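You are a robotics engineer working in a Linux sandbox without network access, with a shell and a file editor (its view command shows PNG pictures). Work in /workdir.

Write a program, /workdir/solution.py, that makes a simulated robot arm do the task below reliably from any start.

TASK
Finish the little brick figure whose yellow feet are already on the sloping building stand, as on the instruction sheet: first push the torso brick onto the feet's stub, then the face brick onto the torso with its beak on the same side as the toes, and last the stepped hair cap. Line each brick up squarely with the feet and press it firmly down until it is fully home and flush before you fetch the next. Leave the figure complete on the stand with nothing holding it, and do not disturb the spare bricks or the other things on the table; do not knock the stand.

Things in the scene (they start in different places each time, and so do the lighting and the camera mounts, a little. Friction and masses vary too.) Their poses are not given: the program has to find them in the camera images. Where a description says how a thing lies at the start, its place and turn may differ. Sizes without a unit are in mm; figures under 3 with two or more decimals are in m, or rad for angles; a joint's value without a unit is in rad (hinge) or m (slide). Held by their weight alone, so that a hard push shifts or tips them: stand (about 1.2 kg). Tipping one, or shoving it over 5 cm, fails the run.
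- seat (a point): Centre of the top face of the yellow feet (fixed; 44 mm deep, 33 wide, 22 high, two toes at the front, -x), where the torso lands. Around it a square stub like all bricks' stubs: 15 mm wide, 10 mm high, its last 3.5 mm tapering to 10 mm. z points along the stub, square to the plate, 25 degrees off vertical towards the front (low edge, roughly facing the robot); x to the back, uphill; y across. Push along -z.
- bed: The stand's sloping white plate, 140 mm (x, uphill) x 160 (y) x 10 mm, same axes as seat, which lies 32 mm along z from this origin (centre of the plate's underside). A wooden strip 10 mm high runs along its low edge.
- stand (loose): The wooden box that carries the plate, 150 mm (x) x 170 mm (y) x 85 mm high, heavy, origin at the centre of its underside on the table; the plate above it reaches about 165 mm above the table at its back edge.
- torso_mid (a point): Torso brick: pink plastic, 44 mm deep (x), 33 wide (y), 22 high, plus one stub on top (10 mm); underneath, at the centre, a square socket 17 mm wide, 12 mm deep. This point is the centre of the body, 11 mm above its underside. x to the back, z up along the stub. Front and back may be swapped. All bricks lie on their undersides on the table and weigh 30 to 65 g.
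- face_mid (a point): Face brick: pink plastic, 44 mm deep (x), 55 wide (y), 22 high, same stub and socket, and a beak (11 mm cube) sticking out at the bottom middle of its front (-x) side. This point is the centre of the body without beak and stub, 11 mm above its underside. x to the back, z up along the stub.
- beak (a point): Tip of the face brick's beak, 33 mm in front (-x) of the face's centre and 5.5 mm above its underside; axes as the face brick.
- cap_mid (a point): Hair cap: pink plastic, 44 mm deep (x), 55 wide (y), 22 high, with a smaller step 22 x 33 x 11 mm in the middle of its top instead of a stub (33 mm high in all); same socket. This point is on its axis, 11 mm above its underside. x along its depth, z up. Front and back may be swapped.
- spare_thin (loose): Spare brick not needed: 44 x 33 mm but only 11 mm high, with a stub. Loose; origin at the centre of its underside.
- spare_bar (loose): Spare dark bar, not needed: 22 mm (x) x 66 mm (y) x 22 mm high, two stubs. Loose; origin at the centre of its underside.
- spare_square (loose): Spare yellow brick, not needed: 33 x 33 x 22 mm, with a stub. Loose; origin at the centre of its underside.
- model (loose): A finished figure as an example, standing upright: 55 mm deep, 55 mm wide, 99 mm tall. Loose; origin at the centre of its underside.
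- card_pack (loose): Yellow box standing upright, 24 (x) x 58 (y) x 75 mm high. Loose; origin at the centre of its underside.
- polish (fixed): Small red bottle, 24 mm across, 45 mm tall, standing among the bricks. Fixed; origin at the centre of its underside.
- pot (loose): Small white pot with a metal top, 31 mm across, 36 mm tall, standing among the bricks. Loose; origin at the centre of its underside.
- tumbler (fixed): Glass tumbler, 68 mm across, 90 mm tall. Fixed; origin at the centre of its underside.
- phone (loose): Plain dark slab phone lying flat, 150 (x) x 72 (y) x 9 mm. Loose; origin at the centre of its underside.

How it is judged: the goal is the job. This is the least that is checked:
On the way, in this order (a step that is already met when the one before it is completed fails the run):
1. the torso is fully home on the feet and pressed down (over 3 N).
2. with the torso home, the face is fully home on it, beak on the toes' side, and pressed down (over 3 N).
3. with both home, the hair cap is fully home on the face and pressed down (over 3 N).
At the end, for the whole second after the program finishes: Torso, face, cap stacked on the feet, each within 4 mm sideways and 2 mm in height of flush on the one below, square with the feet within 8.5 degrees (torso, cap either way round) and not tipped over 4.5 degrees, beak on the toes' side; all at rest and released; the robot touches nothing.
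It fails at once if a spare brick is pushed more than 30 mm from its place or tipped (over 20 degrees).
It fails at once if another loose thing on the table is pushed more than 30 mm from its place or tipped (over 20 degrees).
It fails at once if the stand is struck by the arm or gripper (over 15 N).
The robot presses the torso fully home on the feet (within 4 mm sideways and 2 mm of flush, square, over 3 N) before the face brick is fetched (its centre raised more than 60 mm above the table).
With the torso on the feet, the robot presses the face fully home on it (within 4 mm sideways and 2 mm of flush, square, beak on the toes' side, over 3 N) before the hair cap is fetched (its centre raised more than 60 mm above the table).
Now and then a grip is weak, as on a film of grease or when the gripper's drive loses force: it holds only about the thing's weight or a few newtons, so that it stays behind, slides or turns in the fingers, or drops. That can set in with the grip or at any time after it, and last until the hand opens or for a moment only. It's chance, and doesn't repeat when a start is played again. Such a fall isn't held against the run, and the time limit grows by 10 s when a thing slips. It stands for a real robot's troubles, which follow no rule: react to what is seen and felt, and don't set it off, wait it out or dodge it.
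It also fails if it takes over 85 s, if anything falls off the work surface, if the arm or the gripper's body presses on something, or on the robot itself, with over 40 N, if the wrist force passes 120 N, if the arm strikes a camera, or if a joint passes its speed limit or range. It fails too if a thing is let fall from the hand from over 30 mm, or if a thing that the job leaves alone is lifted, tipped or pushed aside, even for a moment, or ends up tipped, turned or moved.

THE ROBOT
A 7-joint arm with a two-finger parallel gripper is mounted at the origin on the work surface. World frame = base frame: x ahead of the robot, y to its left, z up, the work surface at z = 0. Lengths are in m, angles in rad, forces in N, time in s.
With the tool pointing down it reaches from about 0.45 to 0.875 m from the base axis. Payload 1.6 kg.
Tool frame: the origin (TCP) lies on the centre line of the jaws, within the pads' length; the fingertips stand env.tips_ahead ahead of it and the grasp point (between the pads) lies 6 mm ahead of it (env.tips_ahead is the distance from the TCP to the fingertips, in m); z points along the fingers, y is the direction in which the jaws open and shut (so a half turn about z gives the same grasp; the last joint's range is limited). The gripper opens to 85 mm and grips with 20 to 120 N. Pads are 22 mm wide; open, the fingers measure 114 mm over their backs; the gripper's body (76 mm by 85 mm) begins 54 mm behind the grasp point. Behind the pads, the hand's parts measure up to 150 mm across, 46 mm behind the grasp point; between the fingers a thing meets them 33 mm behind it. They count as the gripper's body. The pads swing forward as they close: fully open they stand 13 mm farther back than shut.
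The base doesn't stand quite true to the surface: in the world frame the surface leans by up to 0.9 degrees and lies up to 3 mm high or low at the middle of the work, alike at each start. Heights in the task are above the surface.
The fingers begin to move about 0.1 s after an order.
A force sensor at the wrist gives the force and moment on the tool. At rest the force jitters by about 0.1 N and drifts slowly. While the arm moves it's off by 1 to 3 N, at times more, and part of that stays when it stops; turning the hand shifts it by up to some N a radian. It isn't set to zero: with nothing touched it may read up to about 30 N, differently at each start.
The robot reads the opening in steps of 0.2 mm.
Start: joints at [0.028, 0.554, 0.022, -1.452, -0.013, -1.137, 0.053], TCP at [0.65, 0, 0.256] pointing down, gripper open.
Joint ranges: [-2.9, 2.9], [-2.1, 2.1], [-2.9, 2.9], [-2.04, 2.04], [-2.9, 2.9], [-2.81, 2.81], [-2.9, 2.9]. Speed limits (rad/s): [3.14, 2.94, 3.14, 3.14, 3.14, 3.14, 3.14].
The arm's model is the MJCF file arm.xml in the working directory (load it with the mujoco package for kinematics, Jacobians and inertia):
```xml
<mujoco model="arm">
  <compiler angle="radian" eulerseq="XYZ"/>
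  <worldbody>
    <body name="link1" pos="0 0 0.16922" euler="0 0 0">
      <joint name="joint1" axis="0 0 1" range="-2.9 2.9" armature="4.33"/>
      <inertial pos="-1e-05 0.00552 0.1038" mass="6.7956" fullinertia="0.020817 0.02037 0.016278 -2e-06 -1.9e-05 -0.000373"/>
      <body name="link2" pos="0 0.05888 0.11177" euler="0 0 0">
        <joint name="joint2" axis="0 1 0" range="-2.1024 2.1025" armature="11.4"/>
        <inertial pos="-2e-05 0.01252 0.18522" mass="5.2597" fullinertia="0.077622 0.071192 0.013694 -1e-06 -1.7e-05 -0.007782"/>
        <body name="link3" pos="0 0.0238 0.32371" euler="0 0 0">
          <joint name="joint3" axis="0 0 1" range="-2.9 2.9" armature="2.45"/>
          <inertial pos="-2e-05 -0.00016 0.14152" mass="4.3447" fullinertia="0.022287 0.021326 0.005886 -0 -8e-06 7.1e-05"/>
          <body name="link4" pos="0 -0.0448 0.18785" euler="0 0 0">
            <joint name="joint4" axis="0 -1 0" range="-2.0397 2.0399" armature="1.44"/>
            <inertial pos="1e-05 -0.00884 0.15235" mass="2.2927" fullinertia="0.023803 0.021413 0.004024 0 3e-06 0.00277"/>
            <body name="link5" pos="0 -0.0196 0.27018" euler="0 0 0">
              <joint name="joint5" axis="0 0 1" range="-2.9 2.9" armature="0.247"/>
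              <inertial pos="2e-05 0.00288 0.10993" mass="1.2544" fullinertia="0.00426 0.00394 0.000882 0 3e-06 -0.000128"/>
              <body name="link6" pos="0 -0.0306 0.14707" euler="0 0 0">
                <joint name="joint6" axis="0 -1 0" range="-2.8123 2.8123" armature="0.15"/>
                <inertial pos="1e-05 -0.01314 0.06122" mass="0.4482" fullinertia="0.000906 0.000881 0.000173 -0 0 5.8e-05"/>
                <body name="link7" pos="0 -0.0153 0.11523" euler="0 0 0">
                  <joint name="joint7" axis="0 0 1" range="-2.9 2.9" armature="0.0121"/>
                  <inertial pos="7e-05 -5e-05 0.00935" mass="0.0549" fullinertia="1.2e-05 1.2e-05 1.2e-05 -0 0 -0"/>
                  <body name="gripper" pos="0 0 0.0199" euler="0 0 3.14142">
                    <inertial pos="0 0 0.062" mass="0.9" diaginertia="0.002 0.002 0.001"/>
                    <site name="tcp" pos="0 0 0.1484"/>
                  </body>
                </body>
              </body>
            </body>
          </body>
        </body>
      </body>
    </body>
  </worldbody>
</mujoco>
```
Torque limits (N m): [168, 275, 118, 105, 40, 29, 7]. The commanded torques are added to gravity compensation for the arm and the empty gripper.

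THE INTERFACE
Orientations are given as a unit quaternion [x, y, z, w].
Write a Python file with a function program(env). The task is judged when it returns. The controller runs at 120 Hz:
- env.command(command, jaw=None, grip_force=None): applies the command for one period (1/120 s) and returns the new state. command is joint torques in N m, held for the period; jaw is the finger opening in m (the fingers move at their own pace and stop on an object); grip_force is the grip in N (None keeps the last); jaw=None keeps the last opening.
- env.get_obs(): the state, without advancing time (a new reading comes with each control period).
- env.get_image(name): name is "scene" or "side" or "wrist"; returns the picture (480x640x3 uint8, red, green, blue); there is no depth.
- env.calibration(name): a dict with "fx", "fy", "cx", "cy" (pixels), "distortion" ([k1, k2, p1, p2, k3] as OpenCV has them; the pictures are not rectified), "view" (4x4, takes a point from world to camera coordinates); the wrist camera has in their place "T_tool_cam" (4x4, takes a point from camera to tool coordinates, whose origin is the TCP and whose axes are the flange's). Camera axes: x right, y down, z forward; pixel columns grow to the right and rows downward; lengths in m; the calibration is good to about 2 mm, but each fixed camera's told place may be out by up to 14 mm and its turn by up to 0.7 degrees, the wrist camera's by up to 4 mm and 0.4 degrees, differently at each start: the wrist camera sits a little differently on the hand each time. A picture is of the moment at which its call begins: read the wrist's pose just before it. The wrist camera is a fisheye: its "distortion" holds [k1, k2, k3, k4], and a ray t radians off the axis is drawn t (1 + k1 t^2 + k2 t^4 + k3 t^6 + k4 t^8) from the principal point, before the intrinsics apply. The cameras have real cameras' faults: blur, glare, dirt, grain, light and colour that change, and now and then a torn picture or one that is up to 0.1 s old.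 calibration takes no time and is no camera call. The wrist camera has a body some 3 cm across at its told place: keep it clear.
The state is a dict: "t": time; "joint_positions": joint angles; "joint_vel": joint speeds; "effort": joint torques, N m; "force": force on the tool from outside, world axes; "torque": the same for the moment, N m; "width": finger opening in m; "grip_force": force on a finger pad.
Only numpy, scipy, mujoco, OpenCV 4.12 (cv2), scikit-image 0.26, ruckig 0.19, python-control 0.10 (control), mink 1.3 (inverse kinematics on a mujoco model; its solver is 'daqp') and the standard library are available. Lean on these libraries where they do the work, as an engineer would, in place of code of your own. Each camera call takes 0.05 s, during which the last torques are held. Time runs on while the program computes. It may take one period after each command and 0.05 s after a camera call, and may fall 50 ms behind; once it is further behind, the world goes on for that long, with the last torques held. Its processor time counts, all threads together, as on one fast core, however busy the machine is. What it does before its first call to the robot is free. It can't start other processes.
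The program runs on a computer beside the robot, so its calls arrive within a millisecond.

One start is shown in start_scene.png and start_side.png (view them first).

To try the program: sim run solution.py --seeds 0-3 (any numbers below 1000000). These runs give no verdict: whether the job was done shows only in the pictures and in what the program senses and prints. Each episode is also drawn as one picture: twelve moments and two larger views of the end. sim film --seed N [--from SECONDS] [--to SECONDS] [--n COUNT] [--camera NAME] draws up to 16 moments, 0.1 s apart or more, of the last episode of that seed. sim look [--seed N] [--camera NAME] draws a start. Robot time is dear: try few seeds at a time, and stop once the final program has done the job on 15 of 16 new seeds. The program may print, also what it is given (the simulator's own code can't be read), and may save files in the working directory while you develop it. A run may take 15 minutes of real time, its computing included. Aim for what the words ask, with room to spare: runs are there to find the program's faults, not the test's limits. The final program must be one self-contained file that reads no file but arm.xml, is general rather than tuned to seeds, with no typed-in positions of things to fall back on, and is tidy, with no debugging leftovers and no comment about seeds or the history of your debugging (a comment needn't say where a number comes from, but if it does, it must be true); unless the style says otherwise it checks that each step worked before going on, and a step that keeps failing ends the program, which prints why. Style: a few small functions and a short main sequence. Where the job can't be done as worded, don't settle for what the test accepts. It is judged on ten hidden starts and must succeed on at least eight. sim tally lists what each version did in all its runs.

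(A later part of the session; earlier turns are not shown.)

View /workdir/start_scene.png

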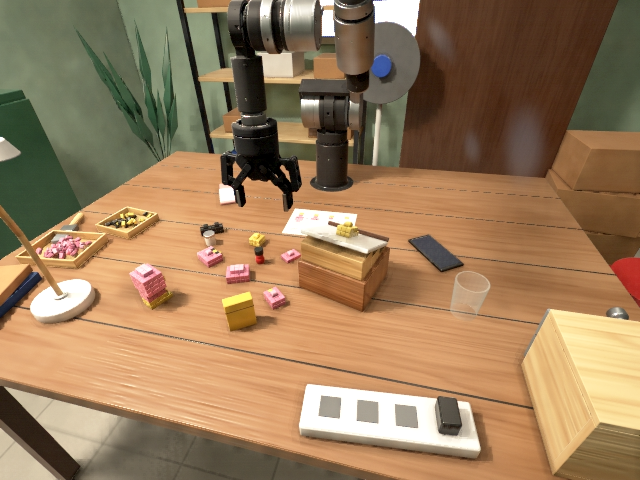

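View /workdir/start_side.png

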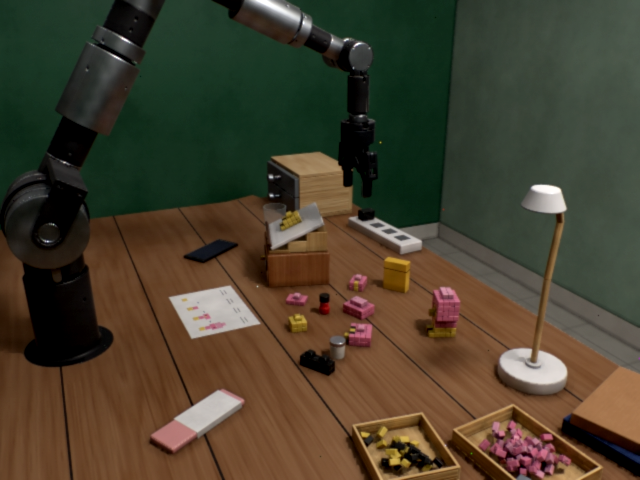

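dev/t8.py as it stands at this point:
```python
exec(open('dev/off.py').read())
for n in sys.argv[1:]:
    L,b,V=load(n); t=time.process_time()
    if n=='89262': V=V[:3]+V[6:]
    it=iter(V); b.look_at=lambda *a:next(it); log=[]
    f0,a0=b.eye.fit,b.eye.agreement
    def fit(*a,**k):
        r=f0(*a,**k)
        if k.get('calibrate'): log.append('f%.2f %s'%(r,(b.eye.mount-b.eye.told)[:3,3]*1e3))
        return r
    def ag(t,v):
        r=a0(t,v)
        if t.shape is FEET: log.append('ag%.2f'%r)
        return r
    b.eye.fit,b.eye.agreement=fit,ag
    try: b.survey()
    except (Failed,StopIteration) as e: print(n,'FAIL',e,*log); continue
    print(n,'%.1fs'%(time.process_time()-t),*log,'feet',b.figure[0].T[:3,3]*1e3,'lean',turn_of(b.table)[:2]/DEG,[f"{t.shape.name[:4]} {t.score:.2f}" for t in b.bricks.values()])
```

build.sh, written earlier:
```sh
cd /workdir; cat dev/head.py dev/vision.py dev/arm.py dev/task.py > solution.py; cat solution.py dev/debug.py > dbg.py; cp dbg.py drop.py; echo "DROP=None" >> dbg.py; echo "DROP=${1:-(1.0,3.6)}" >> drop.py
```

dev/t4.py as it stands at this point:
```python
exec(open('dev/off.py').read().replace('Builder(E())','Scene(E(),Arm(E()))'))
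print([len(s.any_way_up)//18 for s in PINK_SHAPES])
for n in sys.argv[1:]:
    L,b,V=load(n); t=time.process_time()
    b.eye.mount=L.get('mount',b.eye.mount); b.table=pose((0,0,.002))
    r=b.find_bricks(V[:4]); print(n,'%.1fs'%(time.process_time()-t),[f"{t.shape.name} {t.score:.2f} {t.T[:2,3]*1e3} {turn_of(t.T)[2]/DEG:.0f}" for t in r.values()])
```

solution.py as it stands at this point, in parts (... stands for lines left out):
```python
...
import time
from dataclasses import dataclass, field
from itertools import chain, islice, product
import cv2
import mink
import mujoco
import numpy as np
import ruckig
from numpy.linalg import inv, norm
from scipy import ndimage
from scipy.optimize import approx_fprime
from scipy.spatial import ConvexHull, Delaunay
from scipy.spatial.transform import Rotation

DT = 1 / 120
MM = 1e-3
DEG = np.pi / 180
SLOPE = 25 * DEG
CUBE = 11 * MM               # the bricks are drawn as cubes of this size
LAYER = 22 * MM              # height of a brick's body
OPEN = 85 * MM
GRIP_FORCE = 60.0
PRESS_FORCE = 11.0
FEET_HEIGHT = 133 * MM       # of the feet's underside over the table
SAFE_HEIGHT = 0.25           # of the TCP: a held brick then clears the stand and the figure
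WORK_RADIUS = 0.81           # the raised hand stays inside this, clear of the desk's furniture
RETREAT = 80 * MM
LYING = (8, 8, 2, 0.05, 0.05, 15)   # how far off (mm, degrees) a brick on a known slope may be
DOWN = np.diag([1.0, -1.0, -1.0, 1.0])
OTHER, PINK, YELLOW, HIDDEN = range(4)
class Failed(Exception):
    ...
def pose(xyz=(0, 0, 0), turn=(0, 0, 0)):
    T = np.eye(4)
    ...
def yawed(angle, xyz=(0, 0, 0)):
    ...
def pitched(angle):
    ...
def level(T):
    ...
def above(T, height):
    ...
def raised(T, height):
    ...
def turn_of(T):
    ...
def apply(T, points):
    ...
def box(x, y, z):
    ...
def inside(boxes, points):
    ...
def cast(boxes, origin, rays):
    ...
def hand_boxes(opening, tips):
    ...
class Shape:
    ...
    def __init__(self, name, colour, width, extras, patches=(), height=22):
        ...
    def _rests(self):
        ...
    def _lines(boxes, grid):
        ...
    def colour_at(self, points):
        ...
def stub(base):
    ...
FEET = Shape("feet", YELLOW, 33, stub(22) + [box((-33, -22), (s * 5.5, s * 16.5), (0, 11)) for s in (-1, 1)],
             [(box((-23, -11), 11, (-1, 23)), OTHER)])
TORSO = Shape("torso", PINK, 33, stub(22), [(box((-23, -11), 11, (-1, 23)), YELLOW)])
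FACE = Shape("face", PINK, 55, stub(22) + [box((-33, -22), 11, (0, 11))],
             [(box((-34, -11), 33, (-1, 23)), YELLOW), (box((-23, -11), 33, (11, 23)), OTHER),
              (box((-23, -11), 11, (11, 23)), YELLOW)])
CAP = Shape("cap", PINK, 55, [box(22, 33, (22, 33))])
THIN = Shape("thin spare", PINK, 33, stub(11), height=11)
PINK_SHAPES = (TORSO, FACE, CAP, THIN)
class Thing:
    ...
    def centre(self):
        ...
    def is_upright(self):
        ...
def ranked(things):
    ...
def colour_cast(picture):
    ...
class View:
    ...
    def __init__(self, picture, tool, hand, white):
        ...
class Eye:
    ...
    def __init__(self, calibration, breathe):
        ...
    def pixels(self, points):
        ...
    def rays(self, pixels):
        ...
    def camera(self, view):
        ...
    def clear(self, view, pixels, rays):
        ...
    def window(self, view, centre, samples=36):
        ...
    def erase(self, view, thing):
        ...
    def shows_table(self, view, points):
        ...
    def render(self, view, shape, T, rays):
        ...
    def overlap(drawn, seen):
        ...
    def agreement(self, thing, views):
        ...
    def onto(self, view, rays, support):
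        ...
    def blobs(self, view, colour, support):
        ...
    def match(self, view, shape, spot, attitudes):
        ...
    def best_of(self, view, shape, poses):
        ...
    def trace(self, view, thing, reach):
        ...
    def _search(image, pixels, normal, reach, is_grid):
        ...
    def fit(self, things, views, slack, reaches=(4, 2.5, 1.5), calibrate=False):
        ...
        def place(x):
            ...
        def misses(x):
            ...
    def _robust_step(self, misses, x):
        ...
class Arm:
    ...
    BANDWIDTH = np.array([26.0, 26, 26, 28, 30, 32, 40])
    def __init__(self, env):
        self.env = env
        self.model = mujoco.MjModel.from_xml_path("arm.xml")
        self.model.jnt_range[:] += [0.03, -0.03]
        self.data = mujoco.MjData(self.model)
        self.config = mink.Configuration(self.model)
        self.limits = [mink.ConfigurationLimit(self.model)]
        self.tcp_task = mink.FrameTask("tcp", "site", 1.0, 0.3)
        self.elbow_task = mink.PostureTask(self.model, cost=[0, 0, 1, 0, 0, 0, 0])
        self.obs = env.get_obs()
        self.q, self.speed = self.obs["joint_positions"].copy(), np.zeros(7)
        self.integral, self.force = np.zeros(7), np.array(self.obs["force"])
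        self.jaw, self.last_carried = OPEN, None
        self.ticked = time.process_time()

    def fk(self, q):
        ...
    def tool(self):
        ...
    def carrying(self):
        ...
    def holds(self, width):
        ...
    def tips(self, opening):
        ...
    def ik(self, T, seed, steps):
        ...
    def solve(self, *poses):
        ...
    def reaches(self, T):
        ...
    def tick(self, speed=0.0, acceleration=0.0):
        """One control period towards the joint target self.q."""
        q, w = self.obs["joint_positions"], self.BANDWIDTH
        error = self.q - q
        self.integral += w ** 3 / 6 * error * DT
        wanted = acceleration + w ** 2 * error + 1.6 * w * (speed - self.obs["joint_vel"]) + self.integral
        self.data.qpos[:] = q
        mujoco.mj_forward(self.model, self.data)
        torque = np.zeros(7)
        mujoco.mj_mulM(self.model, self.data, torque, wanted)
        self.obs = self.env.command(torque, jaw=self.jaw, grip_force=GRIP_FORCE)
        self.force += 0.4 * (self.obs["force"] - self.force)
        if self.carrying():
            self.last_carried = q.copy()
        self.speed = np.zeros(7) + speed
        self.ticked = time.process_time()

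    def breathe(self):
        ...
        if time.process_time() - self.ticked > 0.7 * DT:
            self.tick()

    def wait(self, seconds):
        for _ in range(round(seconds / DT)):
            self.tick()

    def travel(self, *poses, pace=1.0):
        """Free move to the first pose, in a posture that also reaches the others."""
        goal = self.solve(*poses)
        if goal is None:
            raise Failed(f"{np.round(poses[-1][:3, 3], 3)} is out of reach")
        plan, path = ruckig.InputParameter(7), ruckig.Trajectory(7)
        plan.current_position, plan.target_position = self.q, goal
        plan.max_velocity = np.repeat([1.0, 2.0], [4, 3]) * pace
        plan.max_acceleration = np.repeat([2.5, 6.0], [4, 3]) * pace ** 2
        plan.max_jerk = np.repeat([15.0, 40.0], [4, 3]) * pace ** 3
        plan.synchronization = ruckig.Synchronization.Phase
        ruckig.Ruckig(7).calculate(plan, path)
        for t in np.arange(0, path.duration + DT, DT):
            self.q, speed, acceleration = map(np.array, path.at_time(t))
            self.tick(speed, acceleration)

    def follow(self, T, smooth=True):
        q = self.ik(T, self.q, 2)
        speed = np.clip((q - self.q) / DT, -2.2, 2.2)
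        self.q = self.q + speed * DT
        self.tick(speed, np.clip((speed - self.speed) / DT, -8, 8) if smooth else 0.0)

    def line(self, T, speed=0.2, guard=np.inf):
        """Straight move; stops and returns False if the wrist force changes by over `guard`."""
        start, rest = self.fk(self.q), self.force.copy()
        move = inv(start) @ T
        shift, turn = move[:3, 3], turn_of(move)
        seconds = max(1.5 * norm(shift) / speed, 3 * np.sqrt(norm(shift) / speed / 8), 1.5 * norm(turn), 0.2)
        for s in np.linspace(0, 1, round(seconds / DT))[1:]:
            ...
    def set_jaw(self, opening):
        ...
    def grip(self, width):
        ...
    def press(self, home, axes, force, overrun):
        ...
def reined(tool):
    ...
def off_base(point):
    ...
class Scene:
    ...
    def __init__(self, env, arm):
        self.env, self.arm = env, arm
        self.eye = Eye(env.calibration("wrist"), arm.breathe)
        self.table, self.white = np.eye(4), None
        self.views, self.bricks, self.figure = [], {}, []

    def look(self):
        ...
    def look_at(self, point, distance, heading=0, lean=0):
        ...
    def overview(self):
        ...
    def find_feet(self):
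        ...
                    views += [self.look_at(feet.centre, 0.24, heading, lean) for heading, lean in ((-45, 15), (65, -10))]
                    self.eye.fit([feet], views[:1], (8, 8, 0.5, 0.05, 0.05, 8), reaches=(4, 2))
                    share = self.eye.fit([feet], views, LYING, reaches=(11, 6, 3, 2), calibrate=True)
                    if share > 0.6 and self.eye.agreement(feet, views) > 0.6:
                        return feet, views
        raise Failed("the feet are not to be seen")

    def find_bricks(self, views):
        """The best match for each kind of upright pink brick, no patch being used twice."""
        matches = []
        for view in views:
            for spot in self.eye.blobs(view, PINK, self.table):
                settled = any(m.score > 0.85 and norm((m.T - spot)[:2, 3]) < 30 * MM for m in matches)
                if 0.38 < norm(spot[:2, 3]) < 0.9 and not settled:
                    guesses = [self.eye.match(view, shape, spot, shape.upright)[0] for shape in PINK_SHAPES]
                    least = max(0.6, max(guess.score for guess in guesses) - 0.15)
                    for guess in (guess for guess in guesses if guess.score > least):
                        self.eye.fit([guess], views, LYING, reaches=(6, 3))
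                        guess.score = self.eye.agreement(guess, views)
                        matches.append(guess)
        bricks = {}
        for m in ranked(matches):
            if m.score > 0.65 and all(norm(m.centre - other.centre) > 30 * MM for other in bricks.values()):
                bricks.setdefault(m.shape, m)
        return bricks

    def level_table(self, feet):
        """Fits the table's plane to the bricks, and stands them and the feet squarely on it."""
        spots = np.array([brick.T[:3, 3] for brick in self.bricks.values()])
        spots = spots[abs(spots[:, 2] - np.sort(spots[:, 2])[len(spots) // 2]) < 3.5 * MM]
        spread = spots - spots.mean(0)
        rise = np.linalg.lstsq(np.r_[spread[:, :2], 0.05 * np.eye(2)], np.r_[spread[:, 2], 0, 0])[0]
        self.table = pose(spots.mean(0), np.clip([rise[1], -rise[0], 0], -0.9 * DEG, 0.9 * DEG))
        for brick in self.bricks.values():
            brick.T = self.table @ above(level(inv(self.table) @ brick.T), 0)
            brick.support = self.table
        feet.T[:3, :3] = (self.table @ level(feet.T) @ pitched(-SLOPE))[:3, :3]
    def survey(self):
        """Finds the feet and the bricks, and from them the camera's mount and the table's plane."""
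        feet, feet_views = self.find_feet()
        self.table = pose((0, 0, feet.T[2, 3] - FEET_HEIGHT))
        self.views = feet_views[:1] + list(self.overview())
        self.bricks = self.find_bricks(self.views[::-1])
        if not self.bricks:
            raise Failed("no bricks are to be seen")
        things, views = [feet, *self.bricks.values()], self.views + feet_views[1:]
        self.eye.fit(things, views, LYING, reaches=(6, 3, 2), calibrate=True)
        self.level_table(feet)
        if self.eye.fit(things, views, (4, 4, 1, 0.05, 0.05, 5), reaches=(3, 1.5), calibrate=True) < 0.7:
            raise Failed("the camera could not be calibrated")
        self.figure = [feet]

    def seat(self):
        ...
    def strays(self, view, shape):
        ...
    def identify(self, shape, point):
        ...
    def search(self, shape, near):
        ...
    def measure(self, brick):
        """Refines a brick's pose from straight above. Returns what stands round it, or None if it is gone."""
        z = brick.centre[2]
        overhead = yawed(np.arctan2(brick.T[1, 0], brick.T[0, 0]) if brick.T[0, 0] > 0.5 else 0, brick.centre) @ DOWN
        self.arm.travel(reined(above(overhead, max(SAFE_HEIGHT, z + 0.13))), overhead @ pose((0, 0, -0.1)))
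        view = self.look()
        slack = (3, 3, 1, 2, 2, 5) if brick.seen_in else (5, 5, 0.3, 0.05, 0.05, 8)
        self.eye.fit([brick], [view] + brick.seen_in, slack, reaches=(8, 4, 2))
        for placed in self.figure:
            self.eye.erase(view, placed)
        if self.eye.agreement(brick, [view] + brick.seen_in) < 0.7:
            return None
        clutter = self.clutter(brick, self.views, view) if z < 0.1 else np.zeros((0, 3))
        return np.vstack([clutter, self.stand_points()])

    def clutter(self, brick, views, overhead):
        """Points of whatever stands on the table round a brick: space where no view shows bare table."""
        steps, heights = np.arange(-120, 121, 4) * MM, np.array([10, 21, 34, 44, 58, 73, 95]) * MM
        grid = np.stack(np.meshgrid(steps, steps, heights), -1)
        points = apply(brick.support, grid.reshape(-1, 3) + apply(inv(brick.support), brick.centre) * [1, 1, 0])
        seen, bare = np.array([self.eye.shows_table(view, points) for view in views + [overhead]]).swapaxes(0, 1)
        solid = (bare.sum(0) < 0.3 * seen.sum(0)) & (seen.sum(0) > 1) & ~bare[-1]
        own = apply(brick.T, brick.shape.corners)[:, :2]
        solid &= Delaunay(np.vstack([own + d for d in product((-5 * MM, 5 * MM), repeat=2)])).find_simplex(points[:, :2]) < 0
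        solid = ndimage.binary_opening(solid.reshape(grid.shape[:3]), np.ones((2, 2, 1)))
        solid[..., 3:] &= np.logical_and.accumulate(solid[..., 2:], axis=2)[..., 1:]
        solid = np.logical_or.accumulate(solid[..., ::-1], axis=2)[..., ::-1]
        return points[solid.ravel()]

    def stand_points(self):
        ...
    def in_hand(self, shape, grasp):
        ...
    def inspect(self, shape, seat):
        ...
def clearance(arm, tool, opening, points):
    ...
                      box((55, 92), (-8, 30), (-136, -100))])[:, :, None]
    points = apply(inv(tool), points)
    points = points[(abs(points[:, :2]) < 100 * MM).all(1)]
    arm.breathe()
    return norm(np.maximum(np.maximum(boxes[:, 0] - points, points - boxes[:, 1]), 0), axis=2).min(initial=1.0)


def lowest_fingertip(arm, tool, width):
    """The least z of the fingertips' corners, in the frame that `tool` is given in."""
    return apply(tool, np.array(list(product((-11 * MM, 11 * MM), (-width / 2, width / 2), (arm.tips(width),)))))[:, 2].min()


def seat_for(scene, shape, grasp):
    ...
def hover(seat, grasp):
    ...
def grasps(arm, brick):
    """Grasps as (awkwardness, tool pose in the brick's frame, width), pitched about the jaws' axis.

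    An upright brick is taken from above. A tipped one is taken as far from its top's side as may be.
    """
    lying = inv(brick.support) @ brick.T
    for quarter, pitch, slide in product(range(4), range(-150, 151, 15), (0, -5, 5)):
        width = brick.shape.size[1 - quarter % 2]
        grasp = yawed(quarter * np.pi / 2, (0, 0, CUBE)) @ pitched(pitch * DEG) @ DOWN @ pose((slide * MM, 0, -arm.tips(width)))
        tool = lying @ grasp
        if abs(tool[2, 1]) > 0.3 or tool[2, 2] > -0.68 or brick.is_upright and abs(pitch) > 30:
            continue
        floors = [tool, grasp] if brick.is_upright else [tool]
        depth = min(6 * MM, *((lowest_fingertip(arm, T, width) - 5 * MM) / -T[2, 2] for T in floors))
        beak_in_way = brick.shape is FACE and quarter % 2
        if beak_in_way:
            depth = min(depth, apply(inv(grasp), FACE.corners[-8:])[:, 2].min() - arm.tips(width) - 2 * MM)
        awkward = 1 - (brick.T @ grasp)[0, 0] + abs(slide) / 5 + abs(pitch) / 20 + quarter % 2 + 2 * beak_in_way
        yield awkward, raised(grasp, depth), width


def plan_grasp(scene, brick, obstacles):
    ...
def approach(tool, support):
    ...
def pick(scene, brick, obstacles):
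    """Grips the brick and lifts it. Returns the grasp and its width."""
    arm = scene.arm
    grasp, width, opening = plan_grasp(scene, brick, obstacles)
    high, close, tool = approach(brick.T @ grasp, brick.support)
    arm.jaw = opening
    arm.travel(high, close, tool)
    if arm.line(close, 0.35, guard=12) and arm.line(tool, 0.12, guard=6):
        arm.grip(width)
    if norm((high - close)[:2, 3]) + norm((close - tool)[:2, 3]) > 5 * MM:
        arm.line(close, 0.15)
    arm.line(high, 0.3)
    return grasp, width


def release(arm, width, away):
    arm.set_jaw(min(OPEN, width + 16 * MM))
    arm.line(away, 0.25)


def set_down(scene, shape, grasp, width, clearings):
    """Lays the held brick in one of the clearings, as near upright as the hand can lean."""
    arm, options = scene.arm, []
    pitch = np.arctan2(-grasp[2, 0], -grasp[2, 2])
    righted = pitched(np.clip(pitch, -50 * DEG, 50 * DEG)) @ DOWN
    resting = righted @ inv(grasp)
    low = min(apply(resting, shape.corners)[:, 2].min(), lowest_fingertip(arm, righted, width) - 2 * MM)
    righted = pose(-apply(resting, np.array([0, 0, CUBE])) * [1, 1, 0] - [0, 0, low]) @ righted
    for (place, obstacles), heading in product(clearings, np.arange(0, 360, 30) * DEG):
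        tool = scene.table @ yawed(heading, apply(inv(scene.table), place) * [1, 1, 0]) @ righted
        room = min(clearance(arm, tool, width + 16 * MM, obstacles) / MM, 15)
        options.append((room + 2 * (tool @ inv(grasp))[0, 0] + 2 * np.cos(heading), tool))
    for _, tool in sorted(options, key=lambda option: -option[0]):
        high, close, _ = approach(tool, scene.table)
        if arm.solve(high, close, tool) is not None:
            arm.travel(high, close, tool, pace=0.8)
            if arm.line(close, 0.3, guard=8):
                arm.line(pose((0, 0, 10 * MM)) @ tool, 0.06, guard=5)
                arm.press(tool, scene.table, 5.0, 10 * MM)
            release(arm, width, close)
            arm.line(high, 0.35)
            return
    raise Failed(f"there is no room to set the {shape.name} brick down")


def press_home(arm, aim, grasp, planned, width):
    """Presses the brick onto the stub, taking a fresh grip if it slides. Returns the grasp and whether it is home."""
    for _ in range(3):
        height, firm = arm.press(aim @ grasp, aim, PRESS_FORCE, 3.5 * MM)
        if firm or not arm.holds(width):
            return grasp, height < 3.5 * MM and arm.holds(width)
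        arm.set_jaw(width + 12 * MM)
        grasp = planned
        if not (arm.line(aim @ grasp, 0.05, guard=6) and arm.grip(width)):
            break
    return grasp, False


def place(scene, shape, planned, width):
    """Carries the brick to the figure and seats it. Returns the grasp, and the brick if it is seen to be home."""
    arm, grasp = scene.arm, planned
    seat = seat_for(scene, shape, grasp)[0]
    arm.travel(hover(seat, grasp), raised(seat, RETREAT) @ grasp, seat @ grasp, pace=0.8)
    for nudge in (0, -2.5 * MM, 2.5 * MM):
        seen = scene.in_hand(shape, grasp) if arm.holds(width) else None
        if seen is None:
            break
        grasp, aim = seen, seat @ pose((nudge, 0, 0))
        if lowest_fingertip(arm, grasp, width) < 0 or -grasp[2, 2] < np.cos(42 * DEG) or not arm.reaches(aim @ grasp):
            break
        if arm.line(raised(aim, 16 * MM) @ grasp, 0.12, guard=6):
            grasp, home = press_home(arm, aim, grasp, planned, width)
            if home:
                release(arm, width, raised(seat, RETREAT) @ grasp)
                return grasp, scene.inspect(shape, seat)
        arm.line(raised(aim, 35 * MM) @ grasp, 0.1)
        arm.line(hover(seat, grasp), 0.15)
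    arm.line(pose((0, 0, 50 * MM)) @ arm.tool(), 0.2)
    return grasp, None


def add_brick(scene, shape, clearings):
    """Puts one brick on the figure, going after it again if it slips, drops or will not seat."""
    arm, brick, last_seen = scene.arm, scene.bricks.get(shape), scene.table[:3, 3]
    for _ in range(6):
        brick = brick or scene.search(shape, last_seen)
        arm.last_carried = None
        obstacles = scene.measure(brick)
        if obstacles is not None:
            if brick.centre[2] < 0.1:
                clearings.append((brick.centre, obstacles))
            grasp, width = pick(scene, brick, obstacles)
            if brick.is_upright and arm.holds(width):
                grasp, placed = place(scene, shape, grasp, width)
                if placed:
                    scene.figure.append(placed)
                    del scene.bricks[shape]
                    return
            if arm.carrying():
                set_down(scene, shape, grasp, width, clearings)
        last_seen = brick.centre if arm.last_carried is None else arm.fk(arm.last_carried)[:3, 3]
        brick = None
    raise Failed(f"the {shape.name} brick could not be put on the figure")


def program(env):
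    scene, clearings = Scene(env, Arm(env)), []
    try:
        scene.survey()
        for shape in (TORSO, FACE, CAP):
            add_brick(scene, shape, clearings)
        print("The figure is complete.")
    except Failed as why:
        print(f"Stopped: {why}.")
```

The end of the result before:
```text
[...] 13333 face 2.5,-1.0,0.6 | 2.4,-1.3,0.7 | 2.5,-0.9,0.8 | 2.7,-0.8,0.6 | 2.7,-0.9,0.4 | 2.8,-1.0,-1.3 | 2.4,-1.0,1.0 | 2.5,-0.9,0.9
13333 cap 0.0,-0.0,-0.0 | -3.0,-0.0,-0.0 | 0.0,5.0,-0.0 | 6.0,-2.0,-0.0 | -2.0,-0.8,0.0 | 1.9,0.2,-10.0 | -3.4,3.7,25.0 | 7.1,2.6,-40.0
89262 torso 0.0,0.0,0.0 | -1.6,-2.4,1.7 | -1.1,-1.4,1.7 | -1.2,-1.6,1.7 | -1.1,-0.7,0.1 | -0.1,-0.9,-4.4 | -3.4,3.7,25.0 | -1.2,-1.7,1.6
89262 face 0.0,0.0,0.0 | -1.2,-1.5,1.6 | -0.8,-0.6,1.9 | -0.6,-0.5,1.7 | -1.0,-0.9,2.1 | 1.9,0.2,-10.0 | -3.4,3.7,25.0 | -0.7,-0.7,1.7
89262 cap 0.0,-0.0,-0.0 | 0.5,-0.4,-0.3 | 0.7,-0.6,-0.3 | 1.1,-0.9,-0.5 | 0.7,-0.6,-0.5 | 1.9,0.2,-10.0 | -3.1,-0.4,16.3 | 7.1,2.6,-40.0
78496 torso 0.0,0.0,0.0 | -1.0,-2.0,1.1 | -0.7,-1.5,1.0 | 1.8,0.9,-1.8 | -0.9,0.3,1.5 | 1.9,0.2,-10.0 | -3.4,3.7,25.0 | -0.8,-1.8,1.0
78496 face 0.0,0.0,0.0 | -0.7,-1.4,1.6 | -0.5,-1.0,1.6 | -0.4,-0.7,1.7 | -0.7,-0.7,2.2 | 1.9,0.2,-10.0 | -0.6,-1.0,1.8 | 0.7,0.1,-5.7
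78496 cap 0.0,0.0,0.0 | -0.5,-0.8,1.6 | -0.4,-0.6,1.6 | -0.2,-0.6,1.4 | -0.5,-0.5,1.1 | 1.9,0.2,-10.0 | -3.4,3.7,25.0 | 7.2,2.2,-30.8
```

```bash
cd /workdir; python - <<'E'
exec(open('/workdir/dev/ed.py').read())
func('task','press_home','''def press_home(arm, aim, grasp, planned, width):
    """Presses the brick onto the stub. Returns the grasp and whether the brick is home.

    If it slides in the fingers or stops a little high, it is gripped afresh and pressed again.
    """
    for tolerance in (2 * MM, 3.5 * MM, 3.5 * MM):
        height, firm = arm.press(aim @ grasp, aim, PRESS_FORCE, 3.5 * MM)
        if height > 6 * MM or not arm.holds(width):
            break
        if firm and height < tolerance:
            return grasp, True
        arm.set_jaw(width + 12 * MM)
        grasp = planned
        if not (arm.line(aim @ grasp, 0.05, guard=6) and arm.grip(width)):
            break
    return grasp, False
''')
sub('task','''        arm.grip(width)
    if norm(''','''        arm.grip(width)
    else:
        scene.bumps.append(apply(arm.tool(), fingertips(arm, opening + 14 * MM)))
    if norm(''')
func('task','lowest_fingertip','''def fingertips(arm, opening):
    """The corners of the fingertips in the tool frame."""
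    return np.array(list(product((-11 * MM, 11 * MM), (-opening / 2, opening / 2), (arm.tips(opening),))))


def lowest_fingertip(arm, tool, opening):
    return apply(tool, fingertips(arm, opening))[:, 2].min()
''')
sub('task','self.views, self.bricks, self.figure = [], {}, []','''self.views, self.bricks, self.figure = [], {}, []
        self.bumps = []        # points where the fingers have met something
        self.clearings = []    # places on the table where a brick has lain, with their obstacles''')
sub('task','''        clutter = self.clutter(brick, self.views, view) if z < 0.1 else np.zeros((0, 3))
        return np.vstack([clutter, self.stand_points()])
''','''        obstacles = np.vstack([self.stand_points(), *self.bumps])
        if z < FEET_HEIGHT / 2:
            obstacles = np.vstack([obstacles, self.clutter(brick, view)])
            self.clearings.append((brick.centre, obstacles))
        return obstacles
''')
sub('task','def clutter(self, brick, views, overhead)','def clutter(self, brick, overhead)')
sub('task','for view in views + [overhead]','for view in self.views + [overhead]')
sub('task','grasp, width, clearings):','grasp, width):')
sub('task','product(clearings,','product(scene.clearings,')
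func('task','add_brick','''def add_brick(scene, shape):
    """Puts one brick on the figure, going after it again if it slips, drops or will not seat."""
    arm = scene.arm
    brick = scene.bricks.get(shape) or scene.search(shape, scene.table[:3, 3])
    for _ in range(6):
        obstacles = scene.measure(brick)
        if obstacles is None:
            brick = scene.search(shape, brick.centre)
            continue
        grasp, width = pick(scene, brick, obstacles)
        if brick.is_upright and arm.holds(width):
            grasp, placed = place(scene, shape, grasp, width)
            if placed:
                scene.figure.append(placed)
                del scene.bricks[shape]
                return
        if arm.carrying():
            set_down(scene, shape, grasp, width)
        if arm.farthest_carry > 25 * MM:
            brick = scene.search(shape, arm.last_carried)
    raise Failed(f"the {shape.name} brick could not be put on the figure")
''')
sub('task','''        grasp, width = pick(scene, brick, obstacles)
''','''        arm.carried = []
        grasp, width = pick(scene, brick, obstacles)
''')
sub('task','''        if arm.farthest_carry > 25 * MM:
            brick = scene.search(shape, arm.last_carried)
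''','''        if arm.carried and np.ptp(arm.carried, axis=0).max() > 25 * MM:
            brick = scene.search(shape, arm.carried[-1])
''')
sub('task','scene, clearings = Scene(env, Arm(env)), []','scene = Scene(env, Arm(env))')
sub('task','add_brick(scene, shape, clearings)','add_brick(scene, shape)')
sub('arm','''            self.last_carried = q.copy()''','''            self.carried.append(self.data.site_xpos[0].copy())''')
sub('arm','''        self.jaw, self.last_carried = OPEN, None
''','''        self.jaw = OPEN
        self.carried = []      # the TCP's path while something is between the jaws
''')
E
sh dev/build.sh; cat > dev/t12.py <<'E'
exec(open('dev/off.py').read())
for n in sys.argv[1:]:
    L,b,V=load(n); b.eye.mount=L['mount']; b.table=L['table']; a=b.arm; views=[V[0]]+V[3:6]
    out=[]
    for k,T in L['bricks'].items():
        sc={}
        for s in PINK_SHAPES:
            best=0
            for v in views:
                g=b.eye.match(v,s,T,s.upright)[0]
                if g.score>.5: b.eye.fit([g],views,LYING,reaches=(6,3)); best=max(best,b.eye.agreement(g,views))
            sc[s.name]=best
        own=sc.pop(k); w=max(sc,key=sc.get); out.append(f'{k[:4]} {own:.2f}>{w[:4]} {sc[w]:.2f}')
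    g=L['log']; sp=np.r_[0,abs(np.diff(g[:,1:8],axis=0)).max(1)/DT]; worst=(1,0); low=1; rad=0
    rel=[g[i,0] for i in range(1,len(g)) if g[i-1,20]==0 and g[i,20]>0 and a.fk(g[i,8:15])[2,3]>.1]
    for i in range(0,len(g),4):
        T=a.fk(g[i,8:15]); nb=min(3,sum(t<g[i,0] for t in rel))
        b.figure=[Thing(s,raised(L['feet'],LAYER*j),None) for j,s in enumerate([FEET,TORSO,FACE,CAP][:nb+1])]
        loc=inv(L['feet'])@T
        if T[2,3]>.19 and T[1,3]<-.2: rad=max(rad,norm(apply(T,np.array([.09,.011,-.118]))[:2]))
        if norm(loc[:2,3])>.03 and sp[i]>.15:
            pts=b.stand_points(); c=clearance(a,T,g[i,18],pts)
            if g[i,20]==0 and g[i,18]>.02:
                q=apply(inv(T),pts); c=min(c,norm(np.maximum(abs(q-[0,0,.019])-[.03,.028,.012],0),axis=1).min())
            worst=min(worst,(c,g[i,0]))
    print(n,*out,'| min travel clearance %.0f mm at %.1f'%(worst[0]*1e3,worst[1]),'cam radius %.2f'%rad)
E
python dev/t12.py 13333 12766 99869 9157 87528 89262 4096 67598 78496 55390 2390 97537
```

```text
13333 cap 0.96>face 0.87 thin 0.92>tors 0.81 tors 0.91>thin 0.79 face 0.86>cap 0.80 | min travel clearance 11 mm at 25.9 cam radius 0.78
12766 thin 0.92>tors 0.84 cap 0.94>face 0.82 tors 0.88>thin 0.78 face 0.87>cap 0.86 | min travel clearance 0 mm at 31.5 cam radius 0.73
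99869 thin 0.93>tors 0.80 cap 0.91>face 0.80 tors 0.90>thin 0.79 face 0.86>cap 0.85 | min travel clearance 0 mm at 32.3 cam radius 0.71
9157 cap 0.95>face 0.82 thin 0.93>tors 0.83 tors 0.90>thin 0.77 face 0.87>cap 0.85 | min travel clearance 0 mm at 35.5 cam radius 0.72
87528 thin 0.93>tors 0.84 cap 0.94>face 0.79 tors 0.89>thin 0.78 face 0.86>cap 0.81 | min travel clearance 0 mm at 59.8 cam radius 0.81
89262 cap 0.95>face 0.84 thin 0.94>tors 0.80 tors 0.90>thin 0.78 face 0.89>cap 0.89 | min travel clearance 23 mm at 40.1 cam radius 0.72
4096 cap 0.95>face 0.88 thin 0.95>tors 0.81 face 0.91>cap 0.90 tors 0.89>thin 0.73 | min travel clearance 18 mm at 38.5 cam radius 0.72
67598 cap 0.95>face 0.85 tors 0.91>thin 0.77 thin 0.91>tors 0.82 face 0.83>cap 0.74 | min travel clearance 26 mm at 40.2 cam radius 0.71
78496 cap 0.94>face 0.79 tors 0.92>thin 0.74 face 0.89>cap 0.89 thin 0.91>tors 0.84 | min travel clearance 19 mm at 15.6 cam radius 0.72
55390 cap 0.93>face 0.83 thin 0.93>tors 0.82 tors 0.89>thin 0.77 face 0.82>cap 0.79 | min travel clearance 0 mm at 29.8 cam radius 0.84
2390 cap 0.96>face 0.87 thin 0.93>tors 0.82 tors 0.88>thin 0.76 face 0.86>cap 0.84 | min travel clearance 28 mm at 41.5 cam radius 0.75
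97537 cap 0.92>face 0.81 thin 0.89>tors 0.83 face 0.88>cap 0.85 tors 0.86>thin 0.75 | min travel clearance 29 mm at 40.1 cam radius 0.72
```

```bash
cd /workdir; python - <<'E'
exec(open('/workdir/dev/ed.py').read())
method('task','recognise','') if False else None
method('task','find_bricks','''    def find_bricks(self, views):
        """The upright pink bricks, each kind given to one patch so that the whole fits best."""
        places, found = [], {}
        for view in views:
            for spot in self.eye.blobs(view, PINK, self.table):
                row = next((i for i, place in enumerate(places) if norm((place - spot)[:2, 3]) < 30 * MM), len(places))
                places[row:row + 1] = [spot]
                if 0.38 < norm(spot[:2, 3]) < 0.9 and all(t.score < 0.88 for (i, _), t in found.items() if i == row):
                    for guess in self.recognise(view, spot, views):
                        key = row, PINK_SHAPES.index(guess.shape)
                        found[key] = ranked([guess, found.get(key, guess)])[0]
        scores = np.zeros((len(places), len(PINK_SHAPES)))
        for key, thing in found.items():
            scores[key] = max(0, thing.score - 0.65)
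        return {found[key].shape: found[key] for key in zip(*linear_sum_assignment(scores, maximize=True)) if scores[key] > 0}

    def recognise(self, view, spot, views):
        """The kinds of upright brick that a patch in one view may be, fitted and scored in all the views."""
        guesses = ranked(self.eye.match(view, shape, spot, shape.upright)[0] for shape in PINK_SHAPES)
        guesses = [guess for guess in guesses if guess.score > max(0.6, guesses[0].score - 0.18)]
        for guess in guesses:
            self.eye.fit([guess], views, LYING, reaches=(6, 3))
            guess.score = self.eye.agreement(guess, views)
        return guesses
''')
sub('head','import approx_fprime','import approx_fprime, linear_sum_assignment')
s=open('/workdir/dev/t12.py').read()
s=s[:s.index("    for k,T in L['bricks']")]+s[s.index("    g=L['log']"):]
s=s.replace("rel=[g[i,0] for","rel=[(g[i,0],inv(L['feet'])@a.fk(g[i,8:15])) for").replace("nb=min(3,sum(t<g[i,0] for t in rel))","nb=max([0]+[int(round((M[2,3]-.028)/.022)) for t,M in rel if t<g[i,0] and norm(M[:2,3])<.016 and M[2,3]<.105])")
open('/workdir/dev/t12.py','w').write(s)
E
sh dev/build.sh; python dev/t12.py 13333 12766 99869 9157 87528 55390 97222; python dev/t8.py 97222 55390 29772 2390 97537 56542 13333 12766 99869 9157 87528 4096 67598 78496 | sed 's/f0.*feet//'
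```

```text
13333 | min travel clearance 11 mm at 25.9 cam radius 0.78
12766 | min travel clearance 0 mm at 31.5 cam radius 0.73
99869 | min travel clearance 0 mm at 32.4 cam radius 0.71
9157 | min travel clearance 0 mm at 35.5 cam radius 0.72
87528 | min travel clearance 20 mm at 59.5 cam radius 0.81
55390 | min travel clearance 0 mm at 29.8 cam radius 0.84
97222 | min travel clearance 8 mm at 33.0 cam radius 0.72
97222 2.2s  [692.9 171.4 136.3] lean [ 0.  -0.5] ['tors 0.87', 'cap 0.90', 'thin 0.90', 'face 0.90']
55390 2.6s  [527.1 159.3 134.1] lean [ 0.1 -0.4] ['face 0.81', 'cap 0.93', 'thin 0.92', 'tors 0.88']
29772 2.2s  [532.4 258.3 132.4] lean [-0.2 -0.7] ['thin 0.90', 'cap 0.93', 'face 0.88', 'tors 0.88']
2390 2.6s  [511.8 222.5 133.7] lean [ 0.1 -0.5] ['tors 0.87', 'thin 0.90', 'cap 0.94', 'face 0.84']
97537 2.9s  [643.9 256.9 134.3] lean [ 0.  -0.5] ['face 0.88', 'cap 0.92', 'tors 0.85', 'thin 0.89']
56542 2.6s  [678.9 211.  133.4] lean [-0.  -0.6] ['thin 0.92', 'tors 0.79', 'face 0.87', 'cap 0.92']
13333 2.2s  [620.4 258.9 136.4] lean [ 0.  -0.5] ['thin 0.91', 'cap 0.95', 'tors 0.90', 'face 0.87']
12766 1.9s  [532.4 258.3 133.7] lean [-0.2 -0.6] ['thin 0.91', 'cap 0.93', 'face 0.89', 'tors 0.88']
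99869 1.9s  [560.7 315.7 134.3] lean [ 0.  -0.3] ['thin 0.91', 'face 0.86', 'tors 0.89', 'cap 0.90']
9157 2.3s  [595.7 117.8 135.8] lean [ 0.1 -0.6] ['thin 0.91', 'tors 0.88', 'face 0.88', 'cap 0.93']
87528 2.0s  [583.4 217.5 134. ] lean [-0.  -0.3] ['face 0.86', 'cap 0.92', 'tors 0.89', 'thin 0.94']
4096 1.9s  [639.1 194.7 136.4] lean [ 0.  -0.4] ['tors 0.90', 'face 0.90', 'thin 0.95', 'cap 0.95']
67598 2.3s  [623.7 165.6 136.1] lean [ 0.2 -0.6] ['face 0.81', 'tors 0.89', 'thin 0.88', 'cap 0.94']
78496 2.6s  [654.9 156.4 136.5] lean [ 0.1 -0.5] ['face 0.89', 'cap 0.90', 'thin 0.89', 'tors 0.89']
```

```bash
cd /workdir; cat > dev/t13.py <<'E'
exec(open('dev/off.py').read())
for n,t0 in ((12766,31.5),(99869,32.4),(9157,35.5),(55390,29.8),(97222,33.0)):
    L,b,V=load(n); a=b.arm; g=L['log']; print(n)
    for t in np.arange(t0-.6,t0+.7,.15):
        r=g[np.searchsorted(g[:,0],t)]; T=a.fk(r[8:15]); print('  %.2f'%t,T[:3,3]*1e3,'in feet',(inv(L['feet'])@T)[:3,3]*1e3,'w %.0f'%(r[18]*1e3),'q3 %.2f'%r[10],r[15:18])
E
python dev/t13.py
```

```text
12766
  30.90 [612.7 127.3  33.7] in feet [  59.6 -102.9 -139.7] w 43 q3 -0.00 [-3.1  2.3 -3.4]
  31.05 [612.7 127.3  33.9] in feet [  59.7 -102.9 -139.5] w 32 q3 -0.00 [-2.9  2.1  1. ]
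  31.20 [612.8 127.3  34. ] in feet [  59.8 -102.9 -139.5] w 32 q3 -0.00 [-4.   2.2  0.1]
  31.35 [613.1 127.2  34.1] in feet [  60.1 -102.9 -139.5] w 32 q3 -0.00 [-3.3  2.2 -3.8]
  31.50 [613.5 127.4  45.2] in feet [  65.3 -102.5 -129.7] w 32 q3 -0.00 [-2.8  2.4 -4.8]
  31.65 [613.1 127.7  80.2] in feet [  80.  -102.3  -97.9] w 32 q3 -0.00 [-3.3  2.4 -4.4]
  31.80 [612.8 128.  132.7] in feet [ 102.4 -102.1  -50.4] w 32 q3 -0.00 [-2.8  2.4 -2.7]
  31.95 [612.5 128.  188. ] in feet [ 126.1 -102.2   -0.4] w 32 q3 -0.00 [-2.8  2.4 -3.1]
  32.10 [612.4 127.7 229.6] in feet [ 144.  -102.4   37.1] w 32 q3 0.00 [-3.2  2.4 -1.9]
99869
  31.80 [574.6 145.8 176. ] in feet [  44.5 -168.    25.5] w 54 q3 -0.62 [ 2.8 -1.5  2.6]
  31.95 [569.  175.5 180.7] in feet [  39.1 -138.9   33.2] w 54 q3 -0.69 [ 2.6 -1.1  3.6]
  32.10 [562.2 206.2 188.7] in feet [  33.8 -108.9   44.5] w 54 q3 -0.76 [ 2.9 -0.4  4.5]
  32.25 [553.7 238.  199.9] in feet [ 28.3 -78.1  59.4] w 54 q3 -0.83 [ 3.2 -2.   3.4]
  32.40 [543.5 270.  214. ] in feet [ 22.4 -47.1  77.8] w 54 q3 -0.90 [ 3.7 -0.8  2.8]
  32.55 [533.5 296.  227.4] in feet [ 17.1 -22.1  95.1] w 54 q3 -0.95 [ 2.2 -0.1  3.9]
  32.70 [526.5 312.3 236.4] in feet [ 13.3  -6.5 106.9] w 54 q3 -0.99 [ 2.5 -0.5  2.9]
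  32.85 [523.6 318.5 240.1] in feet [ 11.7  -0.6 111.6] w 54 q3 -1.00 [ 2.6 -0.8  2.9]
  33.00 [523.4 319.  240.3] in feet [ 11.5  -0.1 112. ] w 54 q3 -1.00 [ 2.8 -1.4  3. ]
9157
  34.90 [628.  113.  185.9] in feet [50.8  4.1 31.2] w 47 q3 -0.00 [-2.1 -5.5  5.2]
  35.05 [628.3 113.1 186.4] in feet [51.3  4.2 31.5] w 32 q3 -0.00 [-2.2 -5.9  5.7]
  35.20 [628.3 113.1 186.4] in feet [51.3  4.2 31.5] w 32 q3 -0.00 [-1.9 -5.3  5.4]
  35.35 [628.3 113.1 186.4] in feet [51.3  4.2 31.5] w 32 q3 -0.00 [-1.8 -5.6  4.9]
  35.50 [625.5 113.3 194.2] in feet [52.2  3.7 39.7] w 32 q3 -0.00 [-2.3 -5.5  4.6]
  35.65 [616.1 115.8 213.2] in feet [51.6  3.7 61.1] w 32 q3 -0.00 [-1.6 -5.3  5.5]
  35.80 [610.  117.4 225.7] in feet [51.2  3.7 75.1] w 32 q3 -0.00 [-2.1 -5.4  5.1]
  35.95 [609.  117.5 227.4] in feet [51.2  3.5 77.1] w 32 q3 -0.00 [-2.2 -5.2  3.3]
  36.10 [609.  117.8 250.2] in feet [60.9  3.9 97.7] w 32 q3 -0.00 [-2.2 -5.   5.6]
55390
  29.20 [567.8 162.3 188. ] in feet [58.9  9.9 31.7] w 49 q3 0.00 [ 1.7 -4.9  0.5]
  29.35 [568.  162.2 188.4] in feet [59.3 10.  31.9] w 32 q3 0.00 [-1.4 -5.3  8.1]
  29.50 [568.1 162.3 188.5] in feet [59.3 10.  32. ] w 32 q3 0.00 [ 1.6 -5.   0.4]
  29.65 [568.1 162.3 188.5] in feet [59.3 10.  32. ] w 32 q3 0.00 [ 1.1 -5.3  0.2]
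  29.80 [566.3 162.2 193.9] in feet [60.1  9.7 37.6] w 32 q3 0.00 [ 1.5 -5.5 -0.9]
  29.95 [557.1 164.  212. ] in feet [59.4 10.  58.1] w 32 q3 0.00 [ 1.3 -5.1  0.9]
  30.10 [549.6 165.5 226.8] in feet [58.8 10.4 74.6] w 32 q3 0.00 [ 0.3 -4.5  0.5]
  30.25 [548.6 165.4 228.7] in feet [58.8 10.1 76.8] w 32 q3 0.00 [ 1.8 -4.9 -0.8]
  30.40 [548.3 165.1 248.4] in feet [67.   9.8 94.7] w 32 q3 0.00 [ 0.9 -5.   0.9]
97222
  32.40 [609.1  29.2  90.1] in feet [ -84.9 -148.5  -10. ] w 49 q3 -0.00 [ 6.2  1.3 -3.7]
  32.55 [609.2  29.2  77. ] in feet [ -90.5 -148.5  -21.8] w 49 q3 -0.00 [ 6.1  0.9 -2.6]
  32.70 [609.2  29.2  74.3] in feet [ -91.6 -148.5  -24.3] w 49 q3 -0.00 [ 6.   0.7 -1.7]
  32.85 [609.3  29.3  59.3] in feet [ -98.  -148.4  -37.9] w 49 q3 -0.00 [ 6.1  0.4 -1.5]
  33.00 [609.4  29.3  40.6] in feet [-105.9 -148.4  -54.8] w 49 q3 -0.00 [ 5.7  0.3 -2.6]
  33.15 [609.5  29.3  32.1] in feet [-109.5 -148.4  -62.5] w 49 q3 -0.00 [ 5.8  1.  -2.8]
  33.30 [609.5  29.3  31.9] in feet [-109.5 -148.4  -62.7] w 49 q3 -0.00 [ 6.3  0.9 -2.1]
  33.45 [609.7  29.3  32.1] in feet [-109.2 -148.4  -62.6] w 32 q3 -0.00 [ 3.5 -0.3  9.2]
  33.60 [609.6  29.3  32.2] in feet [-109.3 -148.4  -62.4] w 32 q3 -0.00 [ 5.8  0.6 -1.9]
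```

```bash
cd /workdir; python - <<'E'
exec(open('/workdir/dev/ed.py').read())
method('arm','travel','''    def travel(self, *poses, pace=1.0):
        """Free move to the first pose, in a posture that also reaches the others.

        The path in joint space is bent upwards so that the tool arches instead of sagging.
        """
        start, goal = self.q, self.solve(*poses)
        if goal is None:
            raise Failed(f"{np.round(poses[-1][:3, 3], 3)} is out of reach")
        halfway = (start + goal) / 2
        middle, a, b = self.fk(halfway), self.fk(start)[:3, 3], self.fk(goal)[:3, 3]
        height = max(middle[2, 3], (a[2] + b[2]) / 2 + 0.05 * norm(b - a))
        chord, bend = goal - start, 4 * (self.ik(above(middle, height), halfway, 14) - halfway)
        rate = np.maximum(abs(chord) + 0.5 * abs(bend), 1e-3)
        plan, path = ruckig.InputParameter(1), ruckig.Trajectory(1)
        plan.current_position, plan.target_position = [0.0], [1.0]
        plan.max_velocity, plan.max_acceleration, plan.max_jerk = (
            [(np.repeat(limit, [4, 3]) / rate).min() * pace ** order]
            for order, limit in enumerate(([1.1, 2.0], [2.5, 6.0], [15.0, 40.0]), 1))
        ruckig.Ruckig(1).calculate(plan, path)
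        for t in np.arange(0, path.duration + DT, DT):
            (s,), (ds,), (dds,) = path.at_time(t)
            self.q, tangent = start + s * chord + s * (1 - s) * bend, chord + (1 - 2 * s) * bend
            self.tick(tangent * ds, tangent * dds - 2 * bend * ds ** 2)
''')
E
sh dev/build.sh; cat > dev/t14.py <<'E'
exec(open('dev/off.py').read())
L,b,V=load(99869); a=b.arm; rng=np.random.default_rng(0); W=[]
for k in range(150):
    f=yawed(rng.uniform(-.3,.3),(rng.uniform(.5,.7),rng.uniform(.12,.32),.135))@pitched(-SLOPE)
    G=yawed(rng.choice([0,0,1.57,-1.57]),(0,0,.011))@pitched(rng.choice([-15,0,15,30])*DEG)@DOWN@pose((0,0,-.019))
    r,th=rng.uniform(.43,.72),rng.uniform(-.8,.2); T=yawed(rng.uniform(-1,1),(r*np.cos(th),r*np.sin(th),0))@G
    q=a.solve(*approach(T,np.eye(4))); seat=raised(f,.022); P3=(hover(seat,G),seat@G)
    if q is None or a.solve(*P3) is None: continue
    a.q=q; rec=[]; a.tick=lambda v,acc:rec.append((a.fk(a.q)[2,3],abs(v).max(),norm(a.fk(a.q)[:2,3]),(a.model.jnt_range[:,1]-abs(a.q)).min()))
    a.travel(*P3); rec=np.array(rec); W.append((rec[:,0].min()-min(rec[0,0],rec[-1,0]),rec[:,1].max(),len(rec)*DT,rec[:,2].max(),-rec[:,3].min()))
np.set_printoptions(precision=3); W=np.array(W); print(len(W),W.min(0),W.max(0),W.mean(0))
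E
python dev/t14.py; cat solution.py | sed -n 1,60p >/dev/null; python -m pyflakes solution.py 2>/dev/null; awk 'length>120{print FILENAME": "FNR": "length}' solution.py; wc -l solution.py
```

```text
133 [-0.011  0.842  0.7    0.526 -0.916] [ 0.     2.021  2.733  0.798 -0.021] [-0.     1.367  1.406  0.661 -0.241]
solution.py: 210: 124
solution.py: 319: 129
solution.py: 378: 128
solution.py: 379: 123
solution.py: 430: 121
solution.py: 707: 121
solution.py: 728: 126
solution.py: 791: 121
solution.py: 793: 123
solution.py: 842: 125
solution.py: 938: 128
1097 solution.py
```

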